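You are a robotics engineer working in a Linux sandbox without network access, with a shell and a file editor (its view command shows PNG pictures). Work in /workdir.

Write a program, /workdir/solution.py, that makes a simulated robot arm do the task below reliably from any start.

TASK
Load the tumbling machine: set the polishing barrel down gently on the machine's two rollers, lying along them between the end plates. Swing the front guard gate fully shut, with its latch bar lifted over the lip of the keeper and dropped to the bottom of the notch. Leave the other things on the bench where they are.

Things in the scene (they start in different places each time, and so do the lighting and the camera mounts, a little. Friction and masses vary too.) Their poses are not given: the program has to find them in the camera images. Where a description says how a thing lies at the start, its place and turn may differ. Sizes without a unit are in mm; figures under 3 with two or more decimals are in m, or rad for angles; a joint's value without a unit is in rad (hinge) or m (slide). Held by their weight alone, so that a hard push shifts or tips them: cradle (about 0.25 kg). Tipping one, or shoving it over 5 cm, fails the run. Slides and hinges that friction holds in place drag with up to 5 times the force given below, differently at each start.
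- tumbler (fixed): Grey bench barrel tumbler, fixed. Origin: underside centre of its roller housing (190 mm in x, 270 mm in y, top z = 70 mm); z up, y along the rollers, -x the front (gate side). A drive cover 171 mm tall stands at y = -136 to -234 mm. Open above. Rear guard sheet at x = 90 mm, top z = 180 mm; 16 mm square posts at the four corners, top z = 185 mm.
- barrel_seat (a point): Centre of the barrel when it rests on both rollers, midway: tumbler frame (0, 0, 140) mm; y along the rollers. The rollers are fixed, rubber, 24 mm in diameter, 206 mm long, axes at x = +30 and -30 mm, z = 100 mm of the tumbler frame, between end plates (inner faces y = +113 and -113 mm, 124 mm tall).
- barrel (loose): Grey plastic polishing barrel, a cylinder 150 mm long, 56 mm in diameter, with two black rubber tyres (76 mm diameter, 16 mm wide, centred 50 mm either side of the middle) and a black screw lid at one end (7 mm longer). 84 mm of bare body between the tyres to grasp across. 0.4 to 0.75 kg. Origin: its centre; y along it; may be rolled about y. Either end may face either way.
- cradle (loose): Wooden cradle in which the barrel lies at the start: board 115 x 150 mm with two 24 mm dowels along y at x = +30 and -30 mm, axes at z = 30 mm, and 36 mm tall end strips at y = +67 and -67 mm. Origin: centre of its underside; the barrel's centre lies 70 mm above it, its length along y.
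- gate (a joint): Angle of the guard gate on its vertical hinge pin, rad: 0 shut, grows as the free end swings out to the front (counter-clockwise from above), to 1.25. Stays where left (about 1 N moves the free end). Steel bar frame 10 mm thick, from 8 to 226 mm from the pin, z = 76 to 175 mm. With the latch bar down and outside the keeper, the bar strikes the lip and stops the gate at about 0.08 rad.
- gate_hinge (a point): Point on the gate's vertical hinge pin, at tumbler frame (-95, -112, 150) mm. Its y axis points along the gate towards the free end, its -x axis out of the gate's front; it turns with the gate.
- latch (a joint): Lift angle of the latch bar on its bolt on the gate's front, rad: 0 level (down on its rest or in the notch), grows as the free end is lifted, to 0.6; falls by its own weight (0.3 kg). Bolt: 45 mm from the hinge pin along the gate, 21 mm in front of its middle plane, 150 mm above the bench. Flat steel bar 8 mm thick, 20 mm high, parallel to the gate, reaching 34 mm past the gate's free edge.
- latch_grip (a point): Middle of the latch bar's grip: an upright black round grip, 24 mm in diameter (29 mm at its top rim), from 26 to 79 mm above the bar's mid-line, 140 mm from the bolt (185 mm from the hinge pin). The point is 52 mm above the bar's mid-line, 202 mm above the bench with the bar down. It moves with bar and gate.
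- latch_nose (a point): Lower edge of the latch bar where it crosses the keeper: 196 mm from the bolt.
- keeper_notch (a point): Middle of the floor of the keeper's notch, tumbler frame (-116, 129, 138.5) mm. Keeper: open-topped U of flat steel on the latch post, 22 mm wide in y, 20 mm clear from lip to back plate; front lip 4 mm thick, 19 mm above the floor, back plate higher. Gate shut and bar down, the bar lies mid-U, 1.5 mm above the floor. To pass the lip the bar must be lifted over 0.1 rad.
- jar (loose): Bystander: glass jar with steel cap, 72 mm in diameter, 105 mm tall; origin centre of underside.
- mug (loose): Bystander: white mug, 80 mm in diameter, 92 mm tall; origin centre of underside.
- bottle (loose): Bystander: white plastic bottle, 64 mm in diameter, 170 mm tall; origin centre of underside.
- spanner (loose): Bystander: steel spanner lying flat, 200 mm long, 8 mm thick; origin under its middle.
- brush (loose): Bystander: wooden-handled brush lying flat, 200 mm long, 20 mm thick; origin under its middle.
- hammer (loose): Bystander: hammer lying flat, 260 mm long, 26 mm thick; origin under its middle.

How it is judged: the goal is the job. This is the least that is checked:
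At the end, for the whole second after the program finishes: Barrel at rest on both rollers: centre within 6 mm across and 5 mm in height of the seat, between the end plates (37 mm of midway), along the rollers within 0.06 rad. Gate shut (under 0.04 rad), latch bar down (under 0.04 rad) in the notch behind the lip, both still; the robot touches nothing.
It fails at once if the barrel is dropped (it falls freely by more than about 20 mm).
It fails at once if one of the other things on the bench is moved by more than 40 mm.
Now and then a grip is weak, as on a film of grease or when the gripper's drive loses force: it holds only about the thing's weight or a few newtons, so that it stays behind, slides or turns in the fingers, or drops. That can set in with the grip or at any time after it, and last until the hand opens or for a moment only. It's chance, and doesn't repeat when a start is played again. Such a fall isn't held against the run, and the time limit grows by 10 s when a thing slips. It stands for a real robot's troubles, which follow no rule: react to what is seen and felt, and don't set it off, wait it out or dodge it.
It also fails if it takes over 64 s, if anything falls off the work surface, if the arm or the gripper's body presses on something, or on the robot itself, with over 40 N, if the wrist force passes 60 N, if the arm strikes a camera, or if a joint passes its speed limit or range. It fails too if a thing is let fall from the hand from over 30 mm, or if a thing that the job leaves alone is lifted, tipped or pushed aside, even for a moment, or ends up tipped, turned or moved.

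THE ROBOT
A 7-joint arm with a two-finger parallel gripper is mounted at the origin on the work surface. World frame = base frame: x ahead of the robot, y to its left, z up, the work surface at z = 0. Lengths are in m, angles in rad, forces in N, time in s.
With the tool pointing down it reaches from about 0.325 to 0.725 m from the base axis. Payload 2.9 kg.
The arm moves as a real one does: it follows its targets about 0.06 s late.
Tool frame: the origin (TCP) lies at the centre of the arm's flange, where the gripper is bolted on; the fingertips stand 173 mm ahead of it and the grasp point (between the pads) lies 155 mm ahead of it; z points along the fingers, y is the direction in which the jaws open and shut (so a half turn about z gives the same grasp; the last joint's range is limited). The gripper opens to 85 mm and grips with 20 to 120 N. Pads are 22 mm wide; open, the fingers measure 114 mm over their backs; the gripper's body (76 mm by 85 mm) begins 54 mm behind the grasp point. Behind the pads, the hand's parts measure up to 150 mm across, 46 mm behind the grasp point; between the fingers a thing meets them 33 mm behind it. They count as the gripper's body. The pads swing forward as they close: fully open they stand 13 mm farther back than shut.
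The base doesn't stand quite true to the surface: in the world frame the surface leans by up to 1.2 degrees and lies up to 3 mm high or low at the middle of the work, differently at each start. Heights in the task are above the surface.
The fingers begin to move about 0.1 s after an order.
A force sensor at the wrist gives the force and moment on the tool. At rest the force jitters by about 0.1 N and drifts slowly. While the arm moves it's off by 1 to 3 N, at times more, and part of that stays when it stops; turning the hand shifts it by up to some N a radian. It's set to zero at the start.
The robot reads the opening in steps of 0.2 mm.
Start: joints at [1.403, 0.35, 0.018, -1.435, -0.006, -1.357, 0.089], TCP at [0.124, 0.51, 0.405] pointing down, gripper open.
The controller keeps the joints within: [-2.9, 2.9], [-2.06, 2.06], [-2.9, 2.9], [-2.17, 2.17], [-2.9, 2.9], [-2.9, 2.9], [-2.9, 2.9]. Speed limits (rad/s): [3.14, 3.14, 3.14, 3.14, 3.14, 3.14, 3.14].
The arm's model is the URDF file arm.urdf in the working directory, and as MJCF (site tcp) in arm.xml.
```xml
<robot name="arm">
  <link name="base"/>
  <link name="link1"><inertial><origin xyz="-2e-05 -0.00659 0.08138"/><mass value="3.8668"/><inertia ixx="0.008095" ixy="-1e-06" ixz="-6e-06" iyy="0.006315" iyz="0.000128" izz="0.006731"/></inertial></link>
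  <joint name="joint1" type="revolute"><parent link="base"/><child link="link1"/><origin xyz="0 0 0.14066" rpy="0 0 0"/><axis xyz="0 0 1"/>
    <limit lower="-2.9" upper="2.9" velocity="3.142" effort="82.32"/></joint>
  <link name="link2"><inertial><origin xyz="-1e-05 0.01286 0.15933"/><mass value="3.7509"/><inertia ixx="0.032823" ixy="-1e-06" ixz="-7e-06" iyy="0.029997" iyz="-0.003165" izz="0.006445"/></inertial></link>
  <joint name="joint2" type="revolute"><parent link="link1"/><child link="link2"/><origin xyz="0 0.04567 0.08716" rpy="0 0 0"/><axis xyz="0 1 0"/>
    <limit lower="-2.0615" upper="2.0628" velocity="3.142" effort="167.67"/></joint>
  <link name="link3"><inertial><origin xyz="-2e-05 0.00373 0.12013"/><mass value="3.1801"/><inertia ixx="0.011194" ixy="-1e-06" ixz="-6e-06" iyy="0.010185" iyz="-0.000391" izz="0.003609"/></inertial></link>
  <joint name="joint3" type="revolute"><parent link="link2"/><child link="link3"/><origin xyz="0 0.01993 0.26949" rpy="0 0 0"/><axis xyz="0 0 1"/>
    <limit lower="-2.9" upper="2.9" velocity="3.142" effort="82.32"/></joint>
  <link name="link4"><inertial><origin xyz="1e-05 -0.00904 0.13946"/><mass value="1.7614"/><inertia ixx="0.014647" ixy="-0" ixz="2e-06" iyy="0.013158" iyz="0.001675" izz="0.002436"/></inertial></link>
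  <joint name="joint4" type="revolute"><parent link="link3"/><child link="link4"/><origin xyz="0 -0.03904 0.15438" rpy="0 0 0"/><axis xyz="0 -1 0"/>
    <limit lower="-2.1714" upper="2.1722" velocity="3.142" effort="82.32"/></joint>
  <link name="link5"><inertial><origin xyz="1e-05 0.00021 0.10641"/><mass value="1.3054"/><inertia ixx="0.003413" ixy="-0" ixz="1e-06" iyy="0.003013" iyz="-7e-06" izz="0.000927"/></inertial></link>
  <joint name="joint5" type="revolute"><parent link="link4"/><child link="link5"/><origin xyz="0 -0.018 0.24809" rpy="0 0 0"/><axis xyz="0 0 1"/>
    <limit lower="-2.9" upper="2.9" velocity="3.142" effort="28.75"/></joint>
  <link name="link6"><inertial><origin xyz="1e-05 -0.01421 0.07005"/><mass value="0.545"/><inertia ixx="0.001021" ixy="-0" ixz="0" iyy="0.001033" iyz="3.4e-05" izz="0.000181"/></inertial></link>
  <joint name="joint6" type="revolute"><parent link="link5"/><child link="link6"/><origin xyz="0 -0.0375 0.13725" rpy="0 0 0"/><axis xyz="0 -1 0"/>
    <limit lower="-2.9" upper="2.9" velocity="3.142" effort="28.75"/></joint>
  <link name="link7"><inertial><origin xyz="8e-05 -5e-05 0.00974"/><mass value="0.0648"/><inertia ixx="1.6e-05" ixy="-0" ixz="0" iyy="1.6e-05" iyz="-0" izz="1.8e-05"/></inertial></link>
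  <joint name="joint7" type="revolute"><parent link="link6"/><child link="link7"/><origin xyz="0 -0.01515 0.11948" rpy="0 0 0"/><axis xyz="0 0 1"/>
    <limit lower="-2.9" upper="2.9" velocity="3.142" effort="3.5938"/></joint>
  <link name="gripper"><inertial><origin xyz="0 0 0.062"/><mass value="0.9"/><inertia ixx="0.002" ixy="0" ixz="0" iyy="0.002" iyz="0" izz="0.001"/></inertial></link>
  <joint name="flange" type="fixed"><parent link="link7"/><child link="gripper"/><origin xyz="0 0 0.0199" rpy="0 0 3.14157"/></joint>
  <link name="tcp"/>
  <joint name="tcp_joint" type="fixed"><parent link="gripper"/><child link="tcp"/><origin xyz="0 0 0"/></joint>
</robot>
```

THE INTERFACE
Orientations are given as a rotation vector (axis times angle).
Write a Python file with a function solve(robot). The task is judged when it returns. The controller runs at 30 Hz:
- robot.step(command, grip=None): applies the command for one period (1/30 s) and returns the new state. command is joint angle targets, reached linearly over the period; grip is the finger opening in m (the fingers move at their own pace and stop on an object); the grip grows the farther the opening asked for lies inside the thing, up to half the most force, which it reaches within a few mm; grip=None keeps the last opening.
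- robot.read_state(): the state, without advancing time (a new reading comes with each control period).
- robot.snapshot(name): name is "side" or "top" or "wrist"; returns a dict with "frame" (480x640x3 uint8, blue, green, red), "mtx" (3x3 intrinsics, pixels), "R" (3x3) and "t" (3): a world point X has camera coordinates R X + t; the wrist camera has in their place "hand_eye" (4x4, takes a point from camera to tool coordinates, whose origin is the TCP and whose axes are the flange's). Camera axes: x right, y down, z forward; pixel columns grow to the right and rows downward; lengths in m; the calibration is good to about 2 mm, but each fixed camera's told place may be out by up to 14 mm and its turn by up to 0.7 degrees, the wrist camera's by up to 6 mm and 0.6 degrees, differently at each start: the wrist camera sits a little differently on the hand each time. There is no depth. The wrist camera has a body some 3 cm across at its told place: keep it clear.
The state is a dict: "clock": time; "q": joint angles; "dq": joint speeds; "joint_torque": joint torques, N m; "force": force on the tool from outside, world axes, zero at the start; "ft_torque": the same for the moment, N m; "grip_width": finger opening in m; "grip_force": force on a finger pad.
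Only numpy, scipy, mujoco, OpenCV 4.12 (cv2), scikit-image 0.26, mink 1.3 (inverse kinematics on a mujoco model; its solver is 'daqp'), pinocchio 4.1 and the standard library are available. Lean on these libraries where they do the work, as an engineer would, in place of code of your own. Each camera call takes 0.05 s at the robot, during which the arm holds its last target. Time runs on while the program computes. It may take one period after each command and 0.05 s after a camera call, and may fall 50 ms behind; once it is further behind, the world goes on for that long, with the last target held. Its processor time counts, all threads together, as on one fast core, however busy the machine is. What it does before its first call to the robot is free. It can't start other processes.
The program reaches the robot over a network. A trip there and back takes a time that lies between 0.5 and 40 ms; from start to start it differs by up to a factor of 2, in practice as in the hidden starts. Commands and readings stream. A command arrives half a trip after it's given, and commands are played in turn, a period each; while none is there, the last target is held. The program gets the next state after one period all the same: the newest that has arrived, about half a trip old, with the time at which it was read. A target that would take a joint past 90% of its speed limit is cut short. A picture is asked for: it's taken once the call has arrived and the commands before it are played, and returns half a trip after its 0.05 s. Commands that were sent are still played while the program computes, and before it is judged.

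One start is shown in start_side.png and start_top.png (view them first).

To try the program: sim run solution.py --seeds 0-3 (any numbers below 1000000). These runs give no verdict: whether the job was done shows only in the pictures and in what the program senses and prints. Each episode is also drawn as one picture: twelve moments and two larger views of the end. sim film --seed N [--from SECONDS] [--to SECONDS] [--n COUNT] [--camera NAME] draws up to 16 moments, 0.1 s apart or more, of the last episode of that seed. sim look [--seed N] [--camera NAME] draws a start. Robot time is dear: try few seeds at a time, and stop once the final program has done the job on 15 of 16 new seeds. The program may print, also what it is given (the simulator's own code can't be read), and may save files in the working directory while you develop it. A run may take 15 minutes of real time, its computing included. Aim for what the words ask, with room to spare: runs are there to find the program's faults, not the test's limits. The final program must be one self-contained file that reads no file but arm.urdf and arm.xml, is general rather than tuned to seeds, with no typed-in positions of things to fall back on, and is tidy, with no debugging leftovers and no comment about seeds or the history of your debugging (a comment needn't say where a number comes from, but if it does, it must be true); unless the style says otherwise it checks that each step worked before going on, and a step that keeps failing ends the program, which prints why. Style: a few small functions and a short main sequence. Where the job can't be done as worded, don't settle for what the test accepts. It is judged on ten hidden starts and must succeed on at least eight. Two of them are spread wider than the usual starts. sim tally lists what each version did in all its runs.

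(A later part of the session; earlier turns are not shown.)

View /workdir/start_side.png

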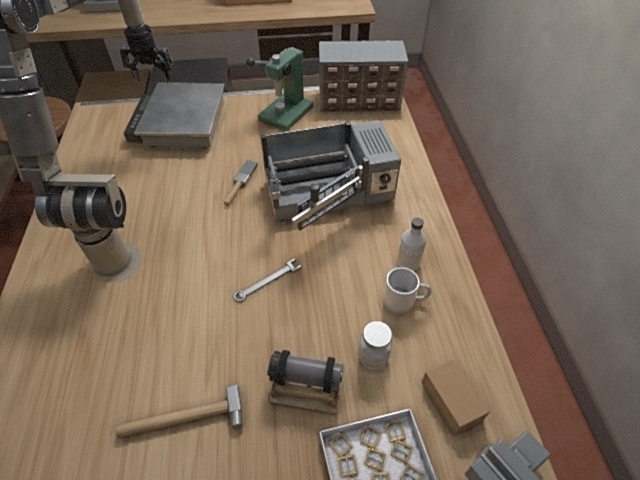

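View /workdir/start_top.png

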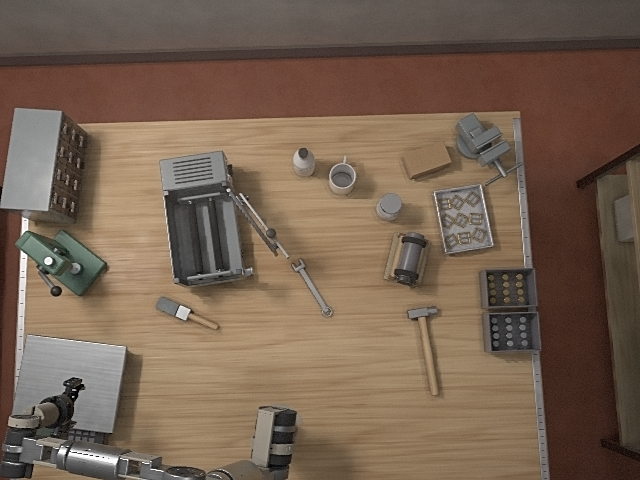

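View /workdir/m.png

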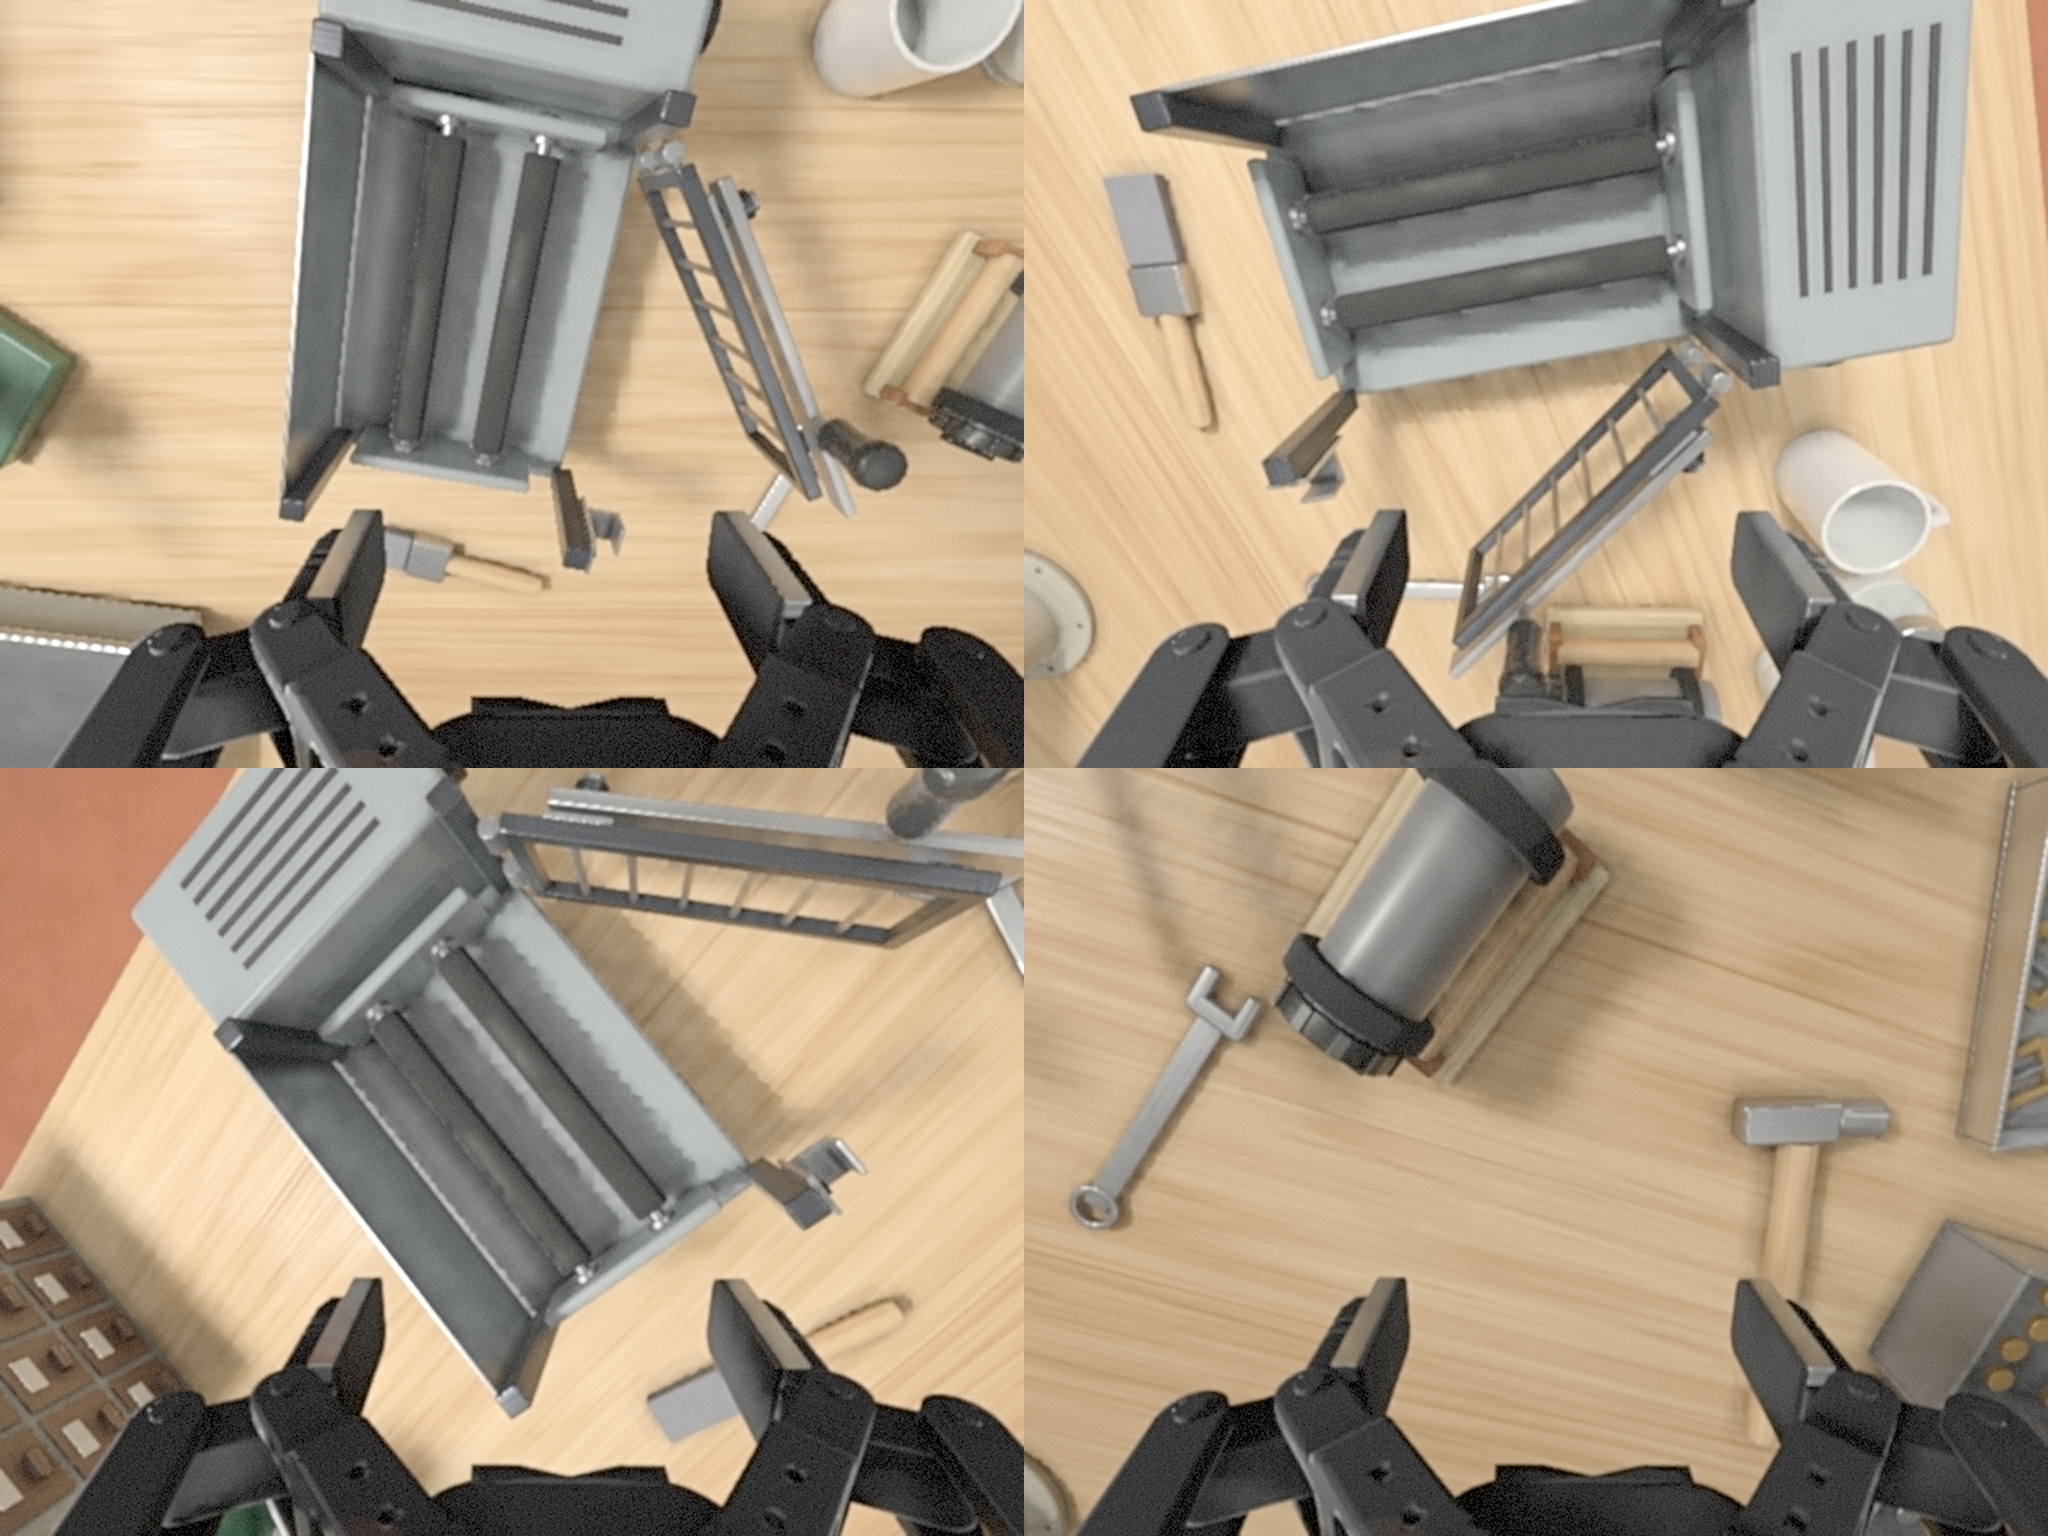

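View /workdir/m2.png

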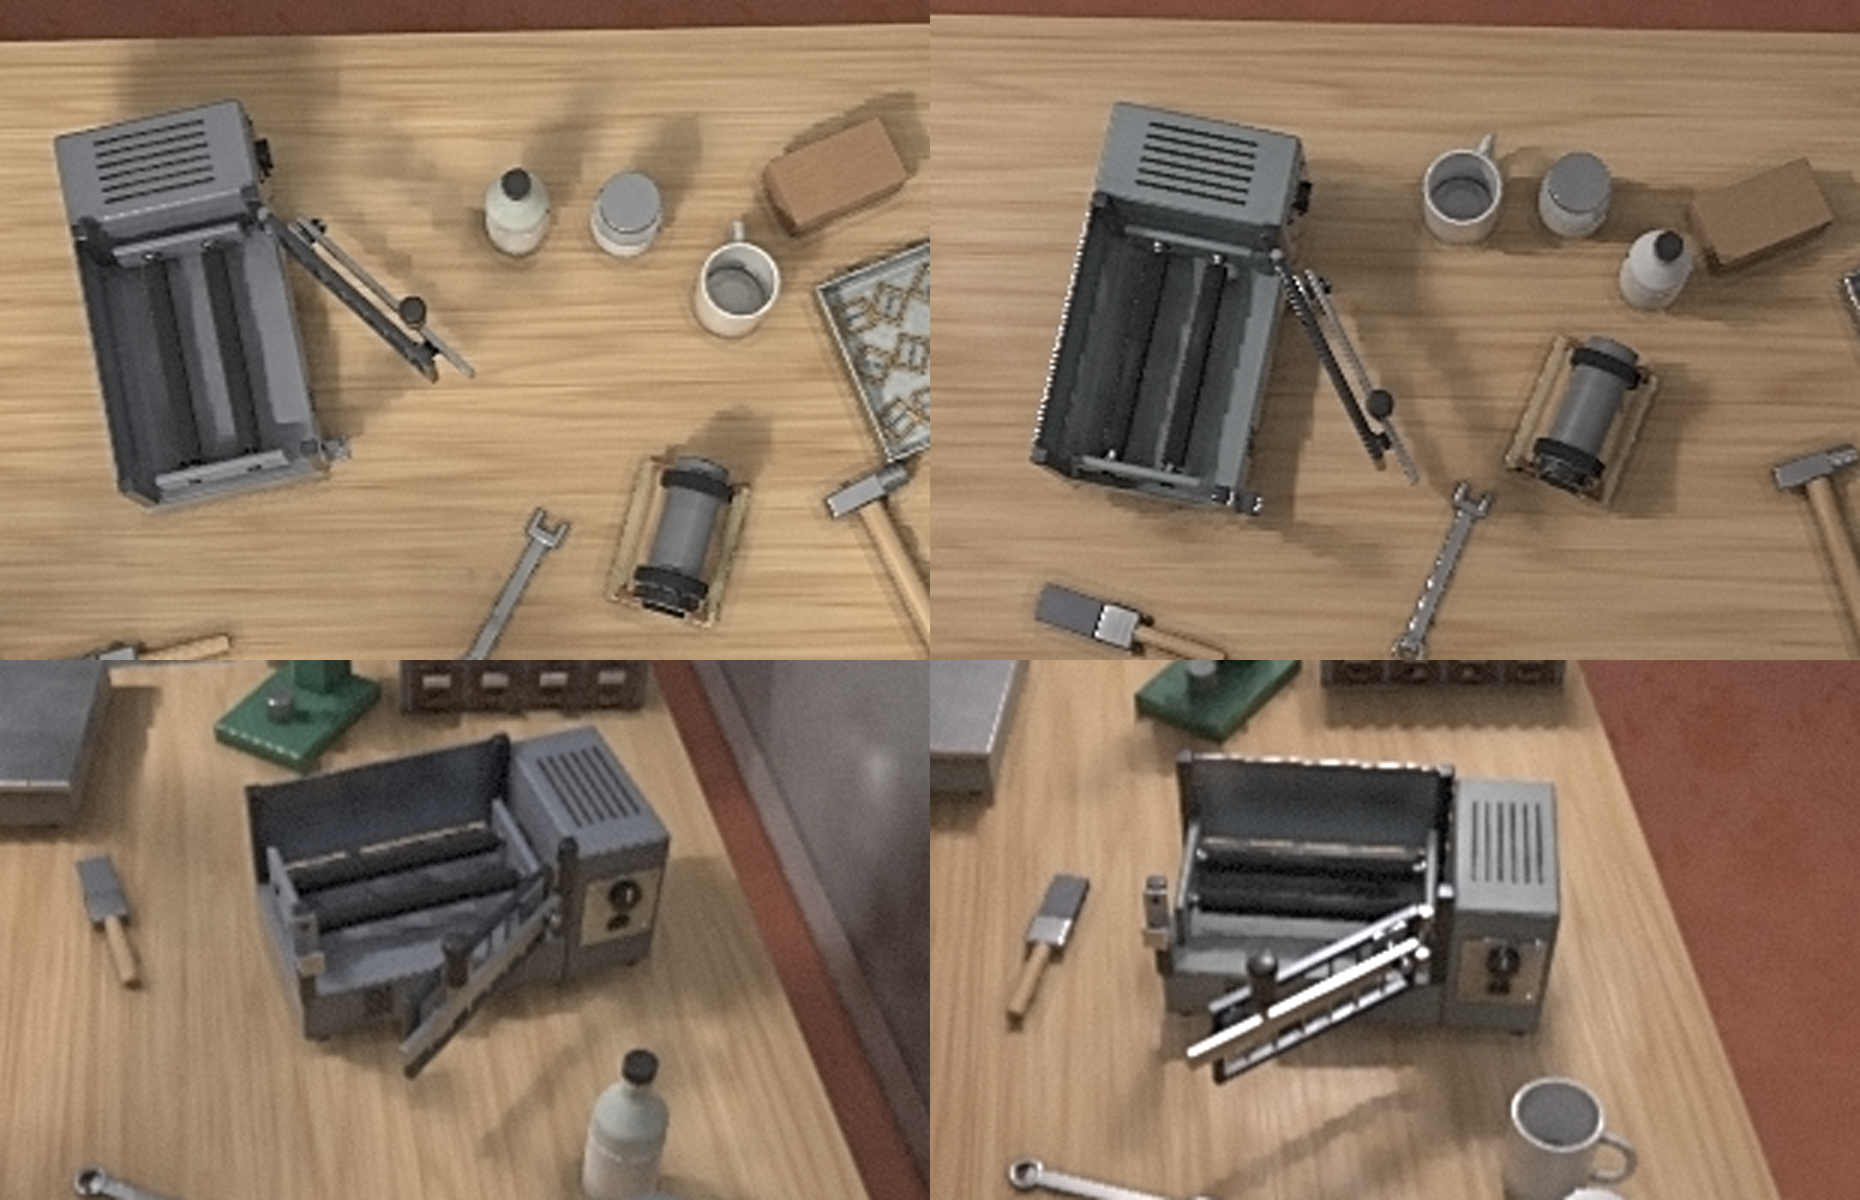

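```bash
cd /workdir; cat > vis.py <<'E'
import cv2
import mujoco
import numpy as np
from scipy.optimize import least_squares
from scipy.spatial.transform import Rotation

cv2.setNumThreads(1)


def pose(position=(0, 0, 0), turn=(0, 0, 0)):
    """4x4 transform from a position and a rotation vector."""
    T = np.eye(4)
    T[:3, :3] = cv2.Rodrigues(np.array(turn, float))[0]
    T[:3, 3] = position
    return T


def apply(T, points):
    return points @ T[:3, :3].T + T[:3, 3]


# ---------------------------------------------------------------- scene model

def box(x, y, z):
    """Box from its limits in mm, as (type, centre, half sizes, axis)."""
    limits = np.array([x, y, z]) / 1000
    return "box", limits.mean(1), np.ptp(limits, axis=1) / 2, 2


def cylinder(centre, diameter, length, axis):
    return "cylinder", np.array(centre) / 1000, np.array([diameter, length]) / 2000, axis


SHAPES = {
    "tumbler": [box((-95, 95), (-135, 135), (8, 70)),
                box((-95, 95), (-234, -136), (8, 171)),
                box((89, 91), (-121, 121), (74, 180)),
                *[box((-60, 60), y, (70, 124)) for y in ((113, 125), (-125, -113))],
                *[box(x, y, (70, 185)) for x in ((-103, -87), (82, 98))
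                  for y in ((121, 137), (-137, -121))],
                *[cylinder((x, 0, 100), 24, 206, 1) for x in (-30, 30)]],
    "gate": [box((-5, 5), (8, 226), (15, 25)), box((-5, 5), (8, 226), (-74, -64)),
             box((-5, 5), (216, 226), (-64, 15))],
    "latch": [box((-4, 4), (-12, 215), (-10, 10)),
              cylinder((0, 140, 48), 24, 44, 2), cylinder((0, 140, 75), 29, 8, 2)],
    "barrel": [cylinder((0, 0, 0), 56, 150, 1),
               *[cylinder((0, y, 0), 76, 16, 1) for y in (-50, 50)]],
}
HINGE = pose((-0.095, -0.112, 0.150))
BOLT = pose((-0.021, 0.045, 0))

# Layout of the estimated vector. A body has a position, a lean about x and y, and a heading;
# a camera has the shift and turn by which it differs from its told pose.
TUMBLER, GATE, LATCH, BARREL = np.arange(6), 6, 7, np.arange(8, 14)
MOUNTS = {"wrist": np.arange(14, 20), "top": np.arange(20, 26), "side": np.arange(26, 32)}
SIZE = 32


def body_pose(x, body):
    """World pose of a body under the estimate x."""
    if body == "gate":
        return body_pose(x, "tumbler") @ HINGE @ pose(turn=(0, 0, x[GATE]))
    if body == "latch":
        return body_pose(x, "gate") @ BOLT @ pose(turn=(x[LATCH], 0, 0))
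    p = x[TUMBLER if body == "tumbler" else BARREL]
    return pose(p[:3], (p[3], p[4], 0)) @ pose(turn=(0, 0, p[5]))


def ray_model():
    """MuJoCo model of the shapes, for telling which of their edges are hidden."""
    spec = mujoco.MjSpec()
    for name, shapes in SHAPES.items():
        body = spec.worldbody.add_body(name=name, mocap=True)
        for kind, centre, size, axis in shapes:
            body.add_geom(type=getattr(mujoco.mjtGeom, "mjGEOM_" + kind.upper()), pos=centre,
                          size=np.resize(size - 0.0003, 3),
                          quat=(1, 1, 0, 0) if axis == 1 else (1, 0, 0, 0))
    model = spec.compile()
    return model, mujoco.MjData(model)


RAY_MODEL, RAY_DATA = ray_model()


def shape_edges(shape, eye, spacing):
    """Points and tangents on the edges of a shape and on its outline as seen from eye."""
    kind, centre, size, axis = shape
    unit = np.eye(3)
    lines, points, tangents = [], [], []
    if kind == "box":
        for k in range(3):
            a, b = unit[k - 1] * size, unit[k - 2] * size
            lines += [(centre + i * a + j * b, unit[k], size[k]) for i in (-1, 1) for j in (-1, 1)]
    else:
        (radius, half), a, b = size, unit[axis - 1], unit[axis - 2]
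        u, v = (eye - centre) @ a, (eye - centre) @ b
        spread = np.arccos(min(1, radius / np.hypot(u, v)))
        for angle in np.arctan2(v, u) + np.array([-spread, spread]):
            lines.append((centre + radius * (np.cos(angle) * a + np.sin(angle) * b), unit[axis], half))
        t = np.linspace(0, 2 * np.pi, max(16, int(9 * radius / spacing)), endpoint=False)[:, None]
        for end in (-half, half):
            points.append(centre + end * unit[axis] + radius * (np.cos(t) * a + np.sin(t) * b))
            tangents.append(np.cos(t) * b - np.sin(t) * a)
    for middle, along, half in lines:
        n = int(2 * half / spacing)
        if n:
            points.append(middle + ((np.arange(n) + 0.5) / n * 2 - 1)[:, None] * half * along)
            tangents.append(np.tile(along, (n, 1)))
    return np.vstack(points), np.vstack(tangents)


# ---------------------------------------------------------------- vision

class View:
    """One picture with its camera's told pose."""

    def __init__(self, name, shot, hand):
        self.name, self.frame, self.mtx = name, shot["frame"], shot["mtx"]
        self.clear = np.zeros(self.frame.shape[:2], np.uint8)
        self.clear[4:-4, 4:-4] = 1
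        if name == "wrist":
            self.told = hand @ shot["hand_eye"]
            cv2.fillPoly(self.clear, [FINGERS], 0)
        else:
            self.told = np.linalg.inv(np.block([[shot["R"], shot["t"][:, None]], [np.eye(4)[3]]]))
        self.smooth = cv2.GaussianBlur(np.log(self.frame.astype(np.float32) + 30), (0, 0), 0.8)

    def camera(self, x):
        error = x[MOUNTS[self.name]]
        return self.told @ pose(error[:3], error[3:])

    def project(self, x, points):
        T = self.camera(x)
        p = (points - T[:3, 3]) @ (T[:3, :3] @ self.mtx.T)
        return p[..., :2] / np.maximum(p[..., 2:], 1e-3)


# Outline of the open gripper in the wrist picture, with a margin.
FINGERS = np.array([(0, 480), (0, 440), (70, 375), (140, 365), (195, 300), (262, 300), (262, 420),
                    (415, 420), (415, 300), (490, 300), (550, 365), (640, 370), (640, 480)], np.int32)


def sample(image, pixels, border=0):
    return cv2.remap(image, pixels.astype(np.float32), None, cv2.INTER_LINEAR, borderValue=border)


def visible_edges(x, view, body):
    """Edge points of a body that show in a view: body-frame points, pixels and image normals."""
    for i, name in enumerate(SHAPES):
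        T = body_pose(x, name)
        RAY_DATA.mocap_pos[i] = T[:3, 3]
        mujoco.mju_mat2Quat(RAY_DATA.mocap_quat[i], T[:3, :3].ravel())
    mujoco.mj_kinematics(RAY_MODEL, RAY_DATA)
    T, eye = body_pose(x, body), view.camera(x)[:3, 3].copy()
    spacing = (0.008 if view.name == "wrist" else 0.012) * (1 if body == "tumbler" else 0.6)
    edges = [shape_edges(s, apply(np.linalg.inv(T), eye), spacing) for s in SHAPES[body]]
    points, tangents = (np.vstack(part) for part in zip(*edges))
    rays = apply(T, points) - eye
    hit, reach = np.empty(len(rays), np.int32), np.empty(len(rays))
    mujoco.mj_multiRay(RAY_MODEL, RAY_DATA, eye, rays.ravel(), None, 1, -1, hit, reach, None, len(rays), 10)
    pixels = view.project(x, apply(T, points))
    along = view.project(x, apply(T, points + 0.001 * tangents)) - pixels
    normals = along[:, ::-1] * (1, -1) / (np.linalg.norm(along, axis=1, keepdims=True) + 1e-9)
    keep = ((hit < 0) | (reach > 0.999)) & (sample(view.clear, pixels[None])[0] > 0)
    return points[keep], pixels[keep], normals[keep]


def edge_strength(view, pixels, normals, offsets):
    """Colour step across each edge point, at the given offsets along its normal."""
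    line = pixels[:, None] + normals[:, None] * offsets[:, None]
    along = 1.5 * normals[:, None, ::-1] * (1, -1)
    profile = sum(sample(view.smooth, line + k * along) for k in (-1, 0, 1)) / 3
    return np.linalg.norm(np.gradient(profile, offsets, axis=1), axis=2)


def match_edges(x, view, body, reach):
    """Pair the model's edge points with the likeliest picture edge within reach pixels."""
    points, pixels, normals = visible_edges(x, view, body)
    if not len(points):
        return points, pixels, normals, 0
    offsets = np.arange(-reach - 1, reach + 1.1, 0.5)
    g = edge_strength(view, pixels, normals, offsets)
    left, mid, right = g[:, :-2], g[:, 1:-1], g[:, 2:]
    peak = (mid > left) & (mid >= right) & (mid > 0.04)
    merit = peak * np.sqrt(mid) * np.exp(-0.5 * (offsets[1:-1] / reach) ** 2)
    rows = np.flatnonzero(peak.any(1))
    best = rows, merit[rows].argmax(1)
    shift = offsets[1:-1][best[1]] + 0.25 * (left - right)[best] / (left - 2 * mid + right)[best]
    return points[rows], pixels[rows] + normals[rows] * shift[:, None], normals[rows], len(points)


def fit(x, views, bodies, prior, spread, reaches=(6, 4, 3, 2, 2)):
    """Adjust the entries of x that have a spread until the bodies' edges lie on the pictures'."""
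    x, free = x.copy(), np.flatnonzero(spread)
    for reach in reaches:
        matches = [(v, b, *match_edges(x, v, b, reach)[:3]) for v in views for b in bodies]

        def residuals(values):
            x[free] = values
            poses = {b: body_pose(x, b) for b in bodies}
            miss = np.concatenate([((v.project(x, apply(poses[b], p)) - at) * n).sum(1)
                                   for v, b, p, at, n in matches])
            scale = reach / 3
            robust = np.sign(miss) * scale * np.sqrt(np.log1p((miss / scale) ** 2))
            return np.concatenate([robust / 2, (values - prior[free]) / spread[free]])

        x[free] = least_squares(residuals, x[free], x_scale=0.01, max_nfev=3).x
    return x


def agreement(x, views, body):
    """Share of a body's visible edge points that have a picture edge within a pixel or so."""
    found = total = 0
    for view in views:
        points, at, _, count = match_edges(x, view, body, 2)
        found += (np.linalg.norm(view.project(x, apply(body_pose(x, body), points)) - at, axis=1) < 1.2).sum()
        total += count
    return found / max(total, 20)


def plan_view(x, view, height):
    """The picture mapped onto a level plane over the robot's reach; rows are x and columns y."""
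    grid = np.stack(np.meshgrid(PLAN_X, PLAN_Y, [height], indexing="ij"), -1)[:, :, 0]
    return sample(view.frame, view.project(x, grid)).astype(np.float32)


CELL = 0.004
PLAN_X, PLAN_Y = np.arange(-0.1, 1.1, CELL), np.arange(-0.95, 0.95, CELL)
E
cat > dev.py <<'E'
import pickle,glob,time,sys
from vis import *
np.set_printoptions(precision=4,suppress=True,linewidth=200)
def load(f):
    return [View(s['name'],s,s['T']) for s in pickle.load(open(f,'rb'))]
files=sorted(glob.glob('data/v*'))
def draw(x,v,bodies=SHAPES,k=1.6):
    im=cv2.resize((255*(v.frame/255.)**.75).astype(np.uint8),None,fx=k,fy=k,interpolation=cv2.INTER_CUBIC)
    for b in bodies:
        _,p,n=visible_edges(x,v,b)
        for a,m in zip((p+.5)*k-.5,n):
            t=m[::-1]*(1,-1)*1.5
            cv2.line(im,tuple(((a-t)*16).astype(int)),tuple(((a+t)*16).astype(int)),(0,0,255),1,cv2.LINE_AA,4)
    return im
def grid(ims,c,f='m.png'):
    ims=list(ims)
    while len(ims)%c: ims.append(ims[0]*0)
    cv2.imwrite(f,np.vstack([np.hstack(ims[i:i+c]) for i in range(0,len(ims),c)]))
E
python - <<'E'
from dev import *
o=[]
for f in files:
    V=load(f);p=plan_view(np.zeros(32),V[0],.1)
    s=p.sum(2)+30
    warm=(p[...,2]-p[...,0])/s
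    o+=[p.astype(np.uint8),cv2.cvtColor(np.clip(warm*1000+50,0,255).astype(np.uint8),8),cv2.cvtColor(np.clip(s/3*2,0,255).astype(np.uint8),8)]
grid(o,3)
E
```

View /workdir/m.png

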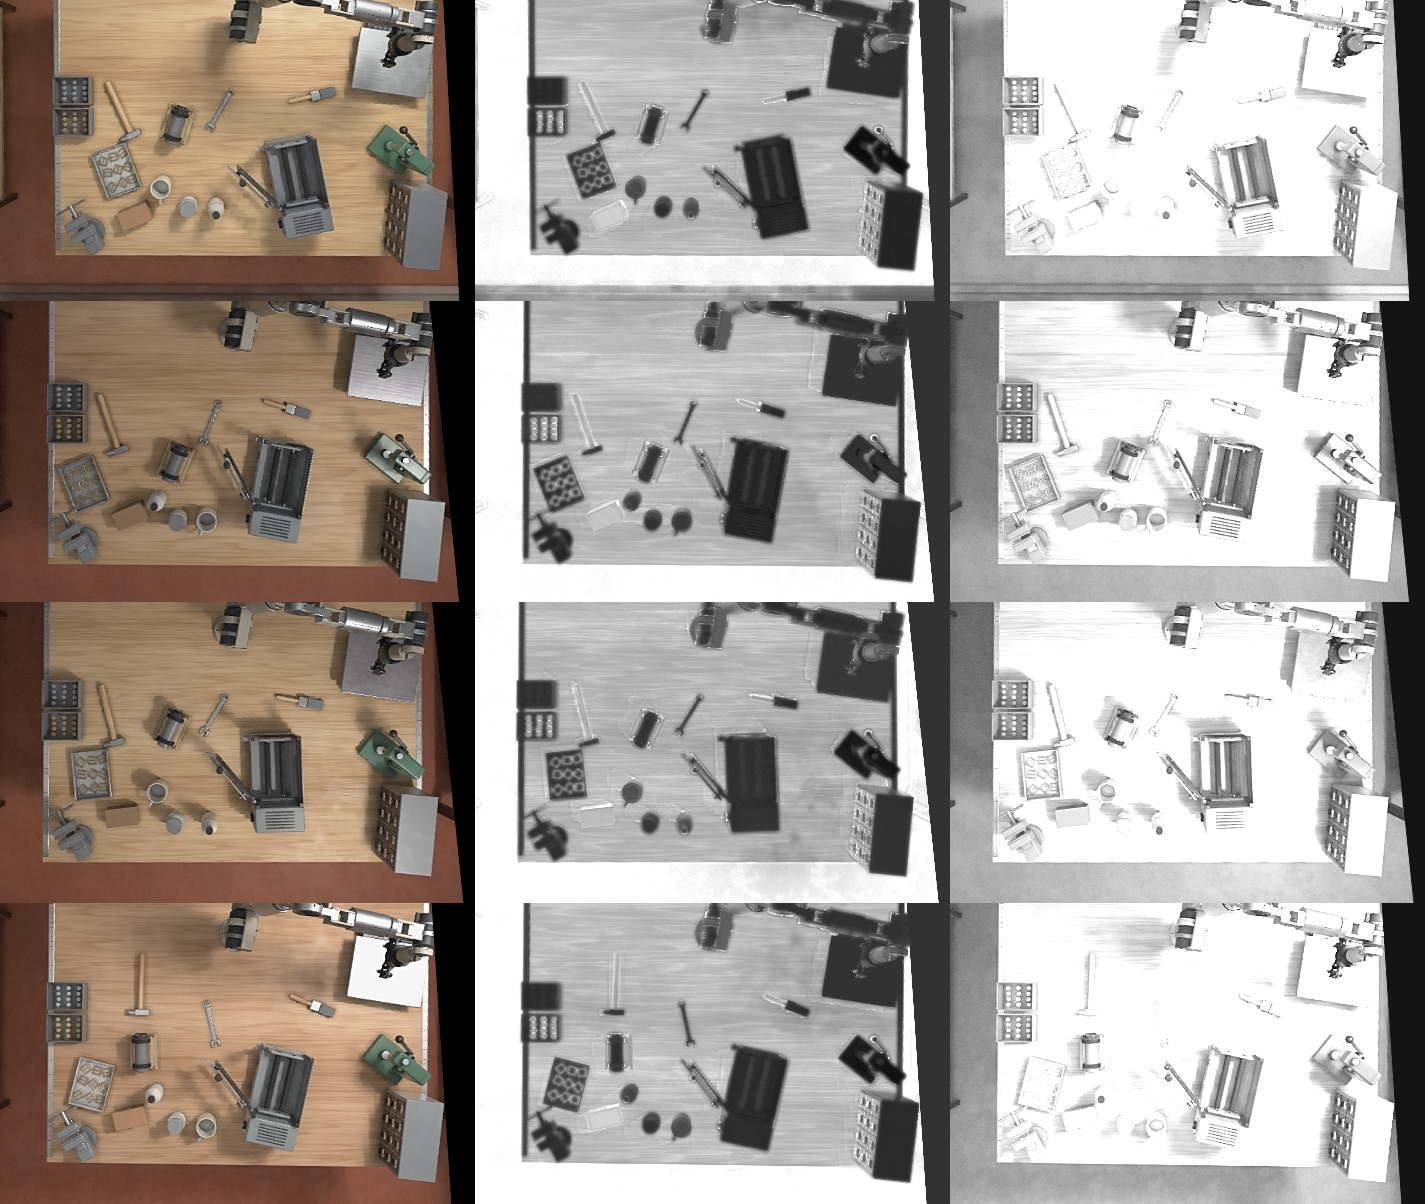

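```bash
cd /workdir; python - <<'E'
s=open('vis.py').read()
s=s[:s.index('def plan_view')]
s=s.replace('''    def camera(self, x):''','''    @cached_property
    def edge_maps(self):
        """Blurred edge strength for each of eight edge directions."""
        gx, gy = (cv2.Sobel(self.smooth, -1, *d, scale=1 / 8) for d in ((1, 0), (0, 1)))
        xx, xy, yy = (cv2.transform(p, np.ones((1, 3))) for p in (gx * gx, gx * gy, gy * gy))
        strength = np.minimum(np.sqrt(xx + yy), 0.2) * self.clear
        direction = np.rint(np.arctan2(2 * xy, xx - yy) * 4 / np.pi).astype(np.int8)
        shares = np.float32([1, 0.5, 0, 0, 0, 0, 0, 0.5])
        maps = [strength * shares[(direction - k) % 8] for k in range(8)]
        return np.array([cv2.GaussianBlur(m, (0, 0), 1.5 if self.name == "wrist" else 0.7) for m in maps])

    def camera(self, x):''').replace("import cv2\n","from functools import cached_property\n\nimport cv2\n",1)
s+='''def sweep(x, views, bodies, angle, turns, span=0.0):
    """Best match on a grid: x[angle] changed by turns, the first body shifted by up to span."""
    steps = np.arange(-span, span + 1e-9, 0.004)
    shifts = np.stack(np.meshgrid(steps, steps, [0]), -1).reshape(-1, 1, 3)
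    trials = x + np.outer(turns, np.eye(SIZE)[angle])
    score = np.zeros((len(trials), len(shifts)))
    for view, body in product(views, bodies):
        points, tangents = visible_edges(x, view, body)[:2]
        for i, trial in enumerate(trials):
            T = body_pose(trial, body)
            normals = image_normals(trial, view, T, points, tangents)
            direction = np.rint(np.arctan2(normals[:, 1], normals[:, 0]) * 8 / np.pi).astype(int) % 8
            at = np.rint(view.project(trial, apply(T, points) + shifts)).astype(int)
            score[i] += view.edge_maps[direction, at[..., 1].clip(0, 479), at[..., 0].clip(0, 639)].sum(1)
    i, j = np.unravel_index(score.argmax(), score.shape)
    trials[i, (BARREL if bodies[0] == "barrel" else TUMBLER)[:3]] += shifts[j, 0]
    return trials[i]


def grey_patches(x, view, height, width, length, count):
    """The best (x, y, heading) for a grey rectangle on the wooden bench, within the arm's reach."""
    cell = width / 14
    grid = np.stack(np.meshgrid(np.arange(-0.3, 1.1, cell), np.arange(-1, 1, cell), [height],
                                indexing="ij"), -1)[:, :, 0]
    blue, green, red = cv2.split(sample(view.frame, view.project(x, grid)).astype(np.float32))
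    warmth = (red - blue) / (red + green + blue + 30)
    radius = np.hypot(grid[..., 0], grid[..., 1])
    within = (radius > 0.25) & (radius < 0.85)
    grey = np.clip(2 - 2.5 * warmth / np.median(warmth[within & (grid[..., 0] > 0.2)]), 0, 1)
    a, b = np.mgrid[-26:27, -26:27] * cell
    headings, scores = np.arange(0, np.pi, np.pi / 24), []
    for h in headings:
        outside = np.maximum(abs(a * np.cos(h) + b * np.sin(h)) - width / 2,
                             abs(b * np.cos(h) - a * np.sin(h)) - length / 2)
        body, ring = outside < 0, (outside > cell) & (outside < 4 * cell)
        scores.append(cv2.filter2D(grey, -1, body / body.sum() - ring / ring.sum()))
    best, heading = np.max(scores, 0) * within, headings[np.argmax(scores, 0)]
    peaks = peak_local_max(best, min_distance=7, num_peaks=count)
    return [(*grid[i, j, :2], heading[i, j]) for i, j in peaks]
'''
s=s.replace('''    along = view.project(x, apply(T, points + 0.001 * tangents)) - pixels
    normals = along[:, ::-1] * (1, -1) / (np.linalg.norm(along, axis=1, keepdims=True) + 1e-9)
''','').replace("return points[keep], pixels[keep], normals[keep]","return points[keep], tangents[keep], pixels[keep]").replace("body-frame points, pixels and image normals","body-frame points and tangents, and pixels")
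s=s.replace('''def edge_strength''','''def image_normals(x, view, T, points, tangents):
    along = view.project(x, apply(T, points + 0.001 * tangents)) - view.project(x, apply(T, points))
    return along[:, ::-1] * (1, -1) / (np.linalg.norm(along, axis=1, keepdims=True) + 1e-9)


def edge_strength''')
s=s.replace('''    points, pixels, normals = visible_edges(x, view, body)
''','''    points, tangents, pixels = visible_edges(x, view, body)
    normals = image_normals(x, view, body_pose(x, body), points, tangents)
''')
s=s.replace("cached_property\n\nimport","cached_property\nfrom itertools import product\n\nimport").replace("import Rotation\n","import Rotation\nfrom skimage.feature import peak_local_max\n")
open('vis.py','w').write(s)
s=open('dev.py').read()
s=s.replace("_,p,n=visible_edges(x,v,b)","P,t,p=visible_edges(x,v,b);n=image_normals(x,v,body_pose(x,b),P,t)")
s+='''
def spreads(tumbler=0,gate=0,latch=0,barrel=0,cams=()):
    s=np.zeros(32)
    if tumbler: s[TUMBLER]=[.05,.05,.005,.012,.012,.2]
    s[GATE]=gate;s[LATCH]=latch
    if barrel: s[BARREL]=[.05,.05,.006,.012,.012,.2]
    for c in cams: s[MOUNTS[c]]=[.0035]*3+[.006]*3 if c=='wrist' else [.008]*3+[.007]*3
    return s
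'''
open('dev.py','w').write(s)
E
cat > t1.py <<'E'
from dev import *
o=[];X=[]
for f in files:
    V=load(f);x=np.zeros(32);top=V[0];t=time.time()
    x[BARREL]=[0,0,-1,0,0,0]
    c=[]
    for px,py,h in grey_patches(x,top,.1,.2,.37,2):
        for hh in(h,h+np.pi):
            y=x.copy();y[TUMBLER]=[px-.05*np.sin(hh),py+.05*np.cos(hh),0,0,0,hh];y[GATE]=.7
            y=sweep(y,[top],['tumbler'],5,np.arange(-.1,.11,.02),.028)
            c.append((agreement(y,[top],'tumbler'),y))
    print([round(a,2) for a,_ in c]);x=max(c,key=lambda a:a[0])[1]
    x=sweep(x,[top],['gate','latch'],GATE,np.arange(-.7,.56,.02))
    c=[]
    for px,py,h in grey_patches(x,top,.07,.064,.157,5):
        y=x.copy();y[BARREL]=[px,py,.07,0,0,h]
        y=sweep(y,[top],['barrel'],13,np.arange(-.12,.13,.04),.016)
        c.append((agreement(y,[top],'barrel'),y))
    print([round(a,2) for a,_ in c]);x=max(c,key=lambda a:a[0])[1]
    print(x[:14],time.time()-t)
    o.append(draw(x,top,k=3)[330:990,420:1350])
    x=sweep(x,[V[3]],['tumbler'],5,np.arange(-.06,.061,.02),.04)
    x=sweep(x,[V[3]],['gate','latch'],GATE,np.arange(-.1,.1,.01))
    x=sweep(x,[V[8]],['barrel'],13,np.arange(-.12,.13,.04),.04)
    print(x[:14],time.time()-t)
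    p=x.copy()
    x=fit(x,V[3:4],['tumbler'],p,spreads(1))
    x=fit(x,V[3:8],['tumbler','gate','latch'],p,spreads(1,.2,0,0,['wrist']),(10,8,6,4,3,2,2))
    x=fit(x,V[8:11],['barrel'],p,spreads(0,0,0,1),(10,8,6,4,3,2,2))
    x=fit(x,V[3:11],list(SHAPES),p,spreads(1,.2,0,1,['wrist']),(3,2,2))
    print(x[:20],time.time()-t,[agreement(x,V[3:11],b) for b in SHAPES]);X.append(x)
    grid([draw(x,V[i]) for i in(3,4,6,9)],2,f'f{len(X)}.png')
grid(o,2);np.save('X.npy',X)
E
OMP_NUM_THREADS=1 python t1.py
```

```text
[np.float64(0.74), np.float64(0.47), np.float64(0.27), np.float64(0.32)]
[np.float64(0.82), np.float64(0.57), np.float64(0.71), np.float64(0.42), np.float64(0.57)]
[ 0.5866  0.2299  0.      0.      0.      1.7526  0.62    0.      0.404  -0.2503  0.07    0.      0.      1.309 ] 1.630974292755127
[ 0.5986  0.2059  0.      0.      0.      1.7526  0.62    0.      0.412  -0.2743  0.07    0.      0.      1.269 ] 1.9885902404785156
[ 0.6009  0.2062  0.0033  0.0034  0.0161  1.7592  0.6177  0.      0.412  -0.2744  0.077   0.0151  0.049   1.273   0.0055 -0.0003 -0.0063  0.0016 -0.0087  0.0071] 4.624944448471069 [np.float64(0.4846543001686341), np.float64(0.6421703296703297), np.float64(0.6750330250990753), np.float64(0.5806783144912642)]
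[np.float64(0.73), np.float64(0.5), np.float64(0.38), np.float64(0.37)]
[np.float64(0.84), np.float64(0.63), np.float64(0.64), np.float64(0.45), np.float64(0.31)]
[ 0.5996  0.17    0.      0.      0.      1.3999  0.64    0.      0.5509 -0.2549  0.07    0.      0.      1.2181] 1.6686415672302246
[ 0.5756  0.162   0.      0.      0.      1.3999  0.67    0.      0.5309 -0.2629  0.07    0.      0.      1.1781] 2.0010488033294678
[ 0.5803  0.1679  0.0086  0.023  -0.0049  1.3858  0.6743  0.      0.5348 -0.2585  0.0729  0.0056  0.0138  1.1861  0.0009  0.0003 -0.0084  0.0074 -0.0126 -0.0055] 4.900229215621948 [np.float64(0.5343709468223087), np.float64(0.6062893081761006), np.float64(0.6076099881093936), np.float64(0.6064400715563506)]
[np.float64(0.65), np.float64(0.51), np.float64(0.31), np.float64(0.31)]
[np.float64(0.82), np.float64(0.6), np.float64(0.6), np.float64(0.4), np.float64(0.59)]
[ 0.563   0.1506  0.      0.      0.      1.6017  0.68    0.      0.4091 -0.2731  0.07    0.      0.      1.1781] 1.7525925636291504
[ 0.567   0.1586  0.      0.      0.      1.6017  0.65    0.      0.4091 -0.2611  0.07    0.      0.      1.1781] 2.0553948879241943
[ 0.5654  0.1643  0.0042  0.0204 -0.011   1.5986  0.6708  0.      0.4079 -0.2568  0.0663  0.0122  0.0284  1.1647  0.0033  0.0009 -0.004  -0.0009 -0.0132  0.0033] 4.889791011810303 [np.float64(0.5538461538461539), np.float64(0.6353240152477764), np.float64(0.6068796068796068), np.float64(0.6062917063870352)]
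[np.float64(0.78), np.float64(0.5), np.float64(0.34), np.float64(0.36)]
[np.float64(0.81), np.float64(0.58), np.float64(0.51), np.float64(0.69), np.float64(0.68)]
[ 0.6214  0.1661  0.      0.      0.      1.349   0.86    0.      0.5    -0.392   0.07    0.      0.      1.6108] 1.657538652420044
[ 0.6054  0.1621  0.      0.      0.      1.369   0.88    0.      0.492  -0.392   0.07    0.      0.      1.6108] 1.9437918663024902
[ 0.6091  0.1657  0.0106  0.0205  0.0085  1.3522  0.8827  0.      0.4953 -0.3918  0.0742 -0.0001  0.009   1.5834 -0.0011 -0.0001 -0.0051  0.0058 -0.0027  0.0072] 4.588123083114624 [np.float64(0.5433526011560693), np.float64(0.6041666666666666), np.float64(0.6373134328358209), np.float64(0.6580310880829016)]
```

View /workdir/f2.png

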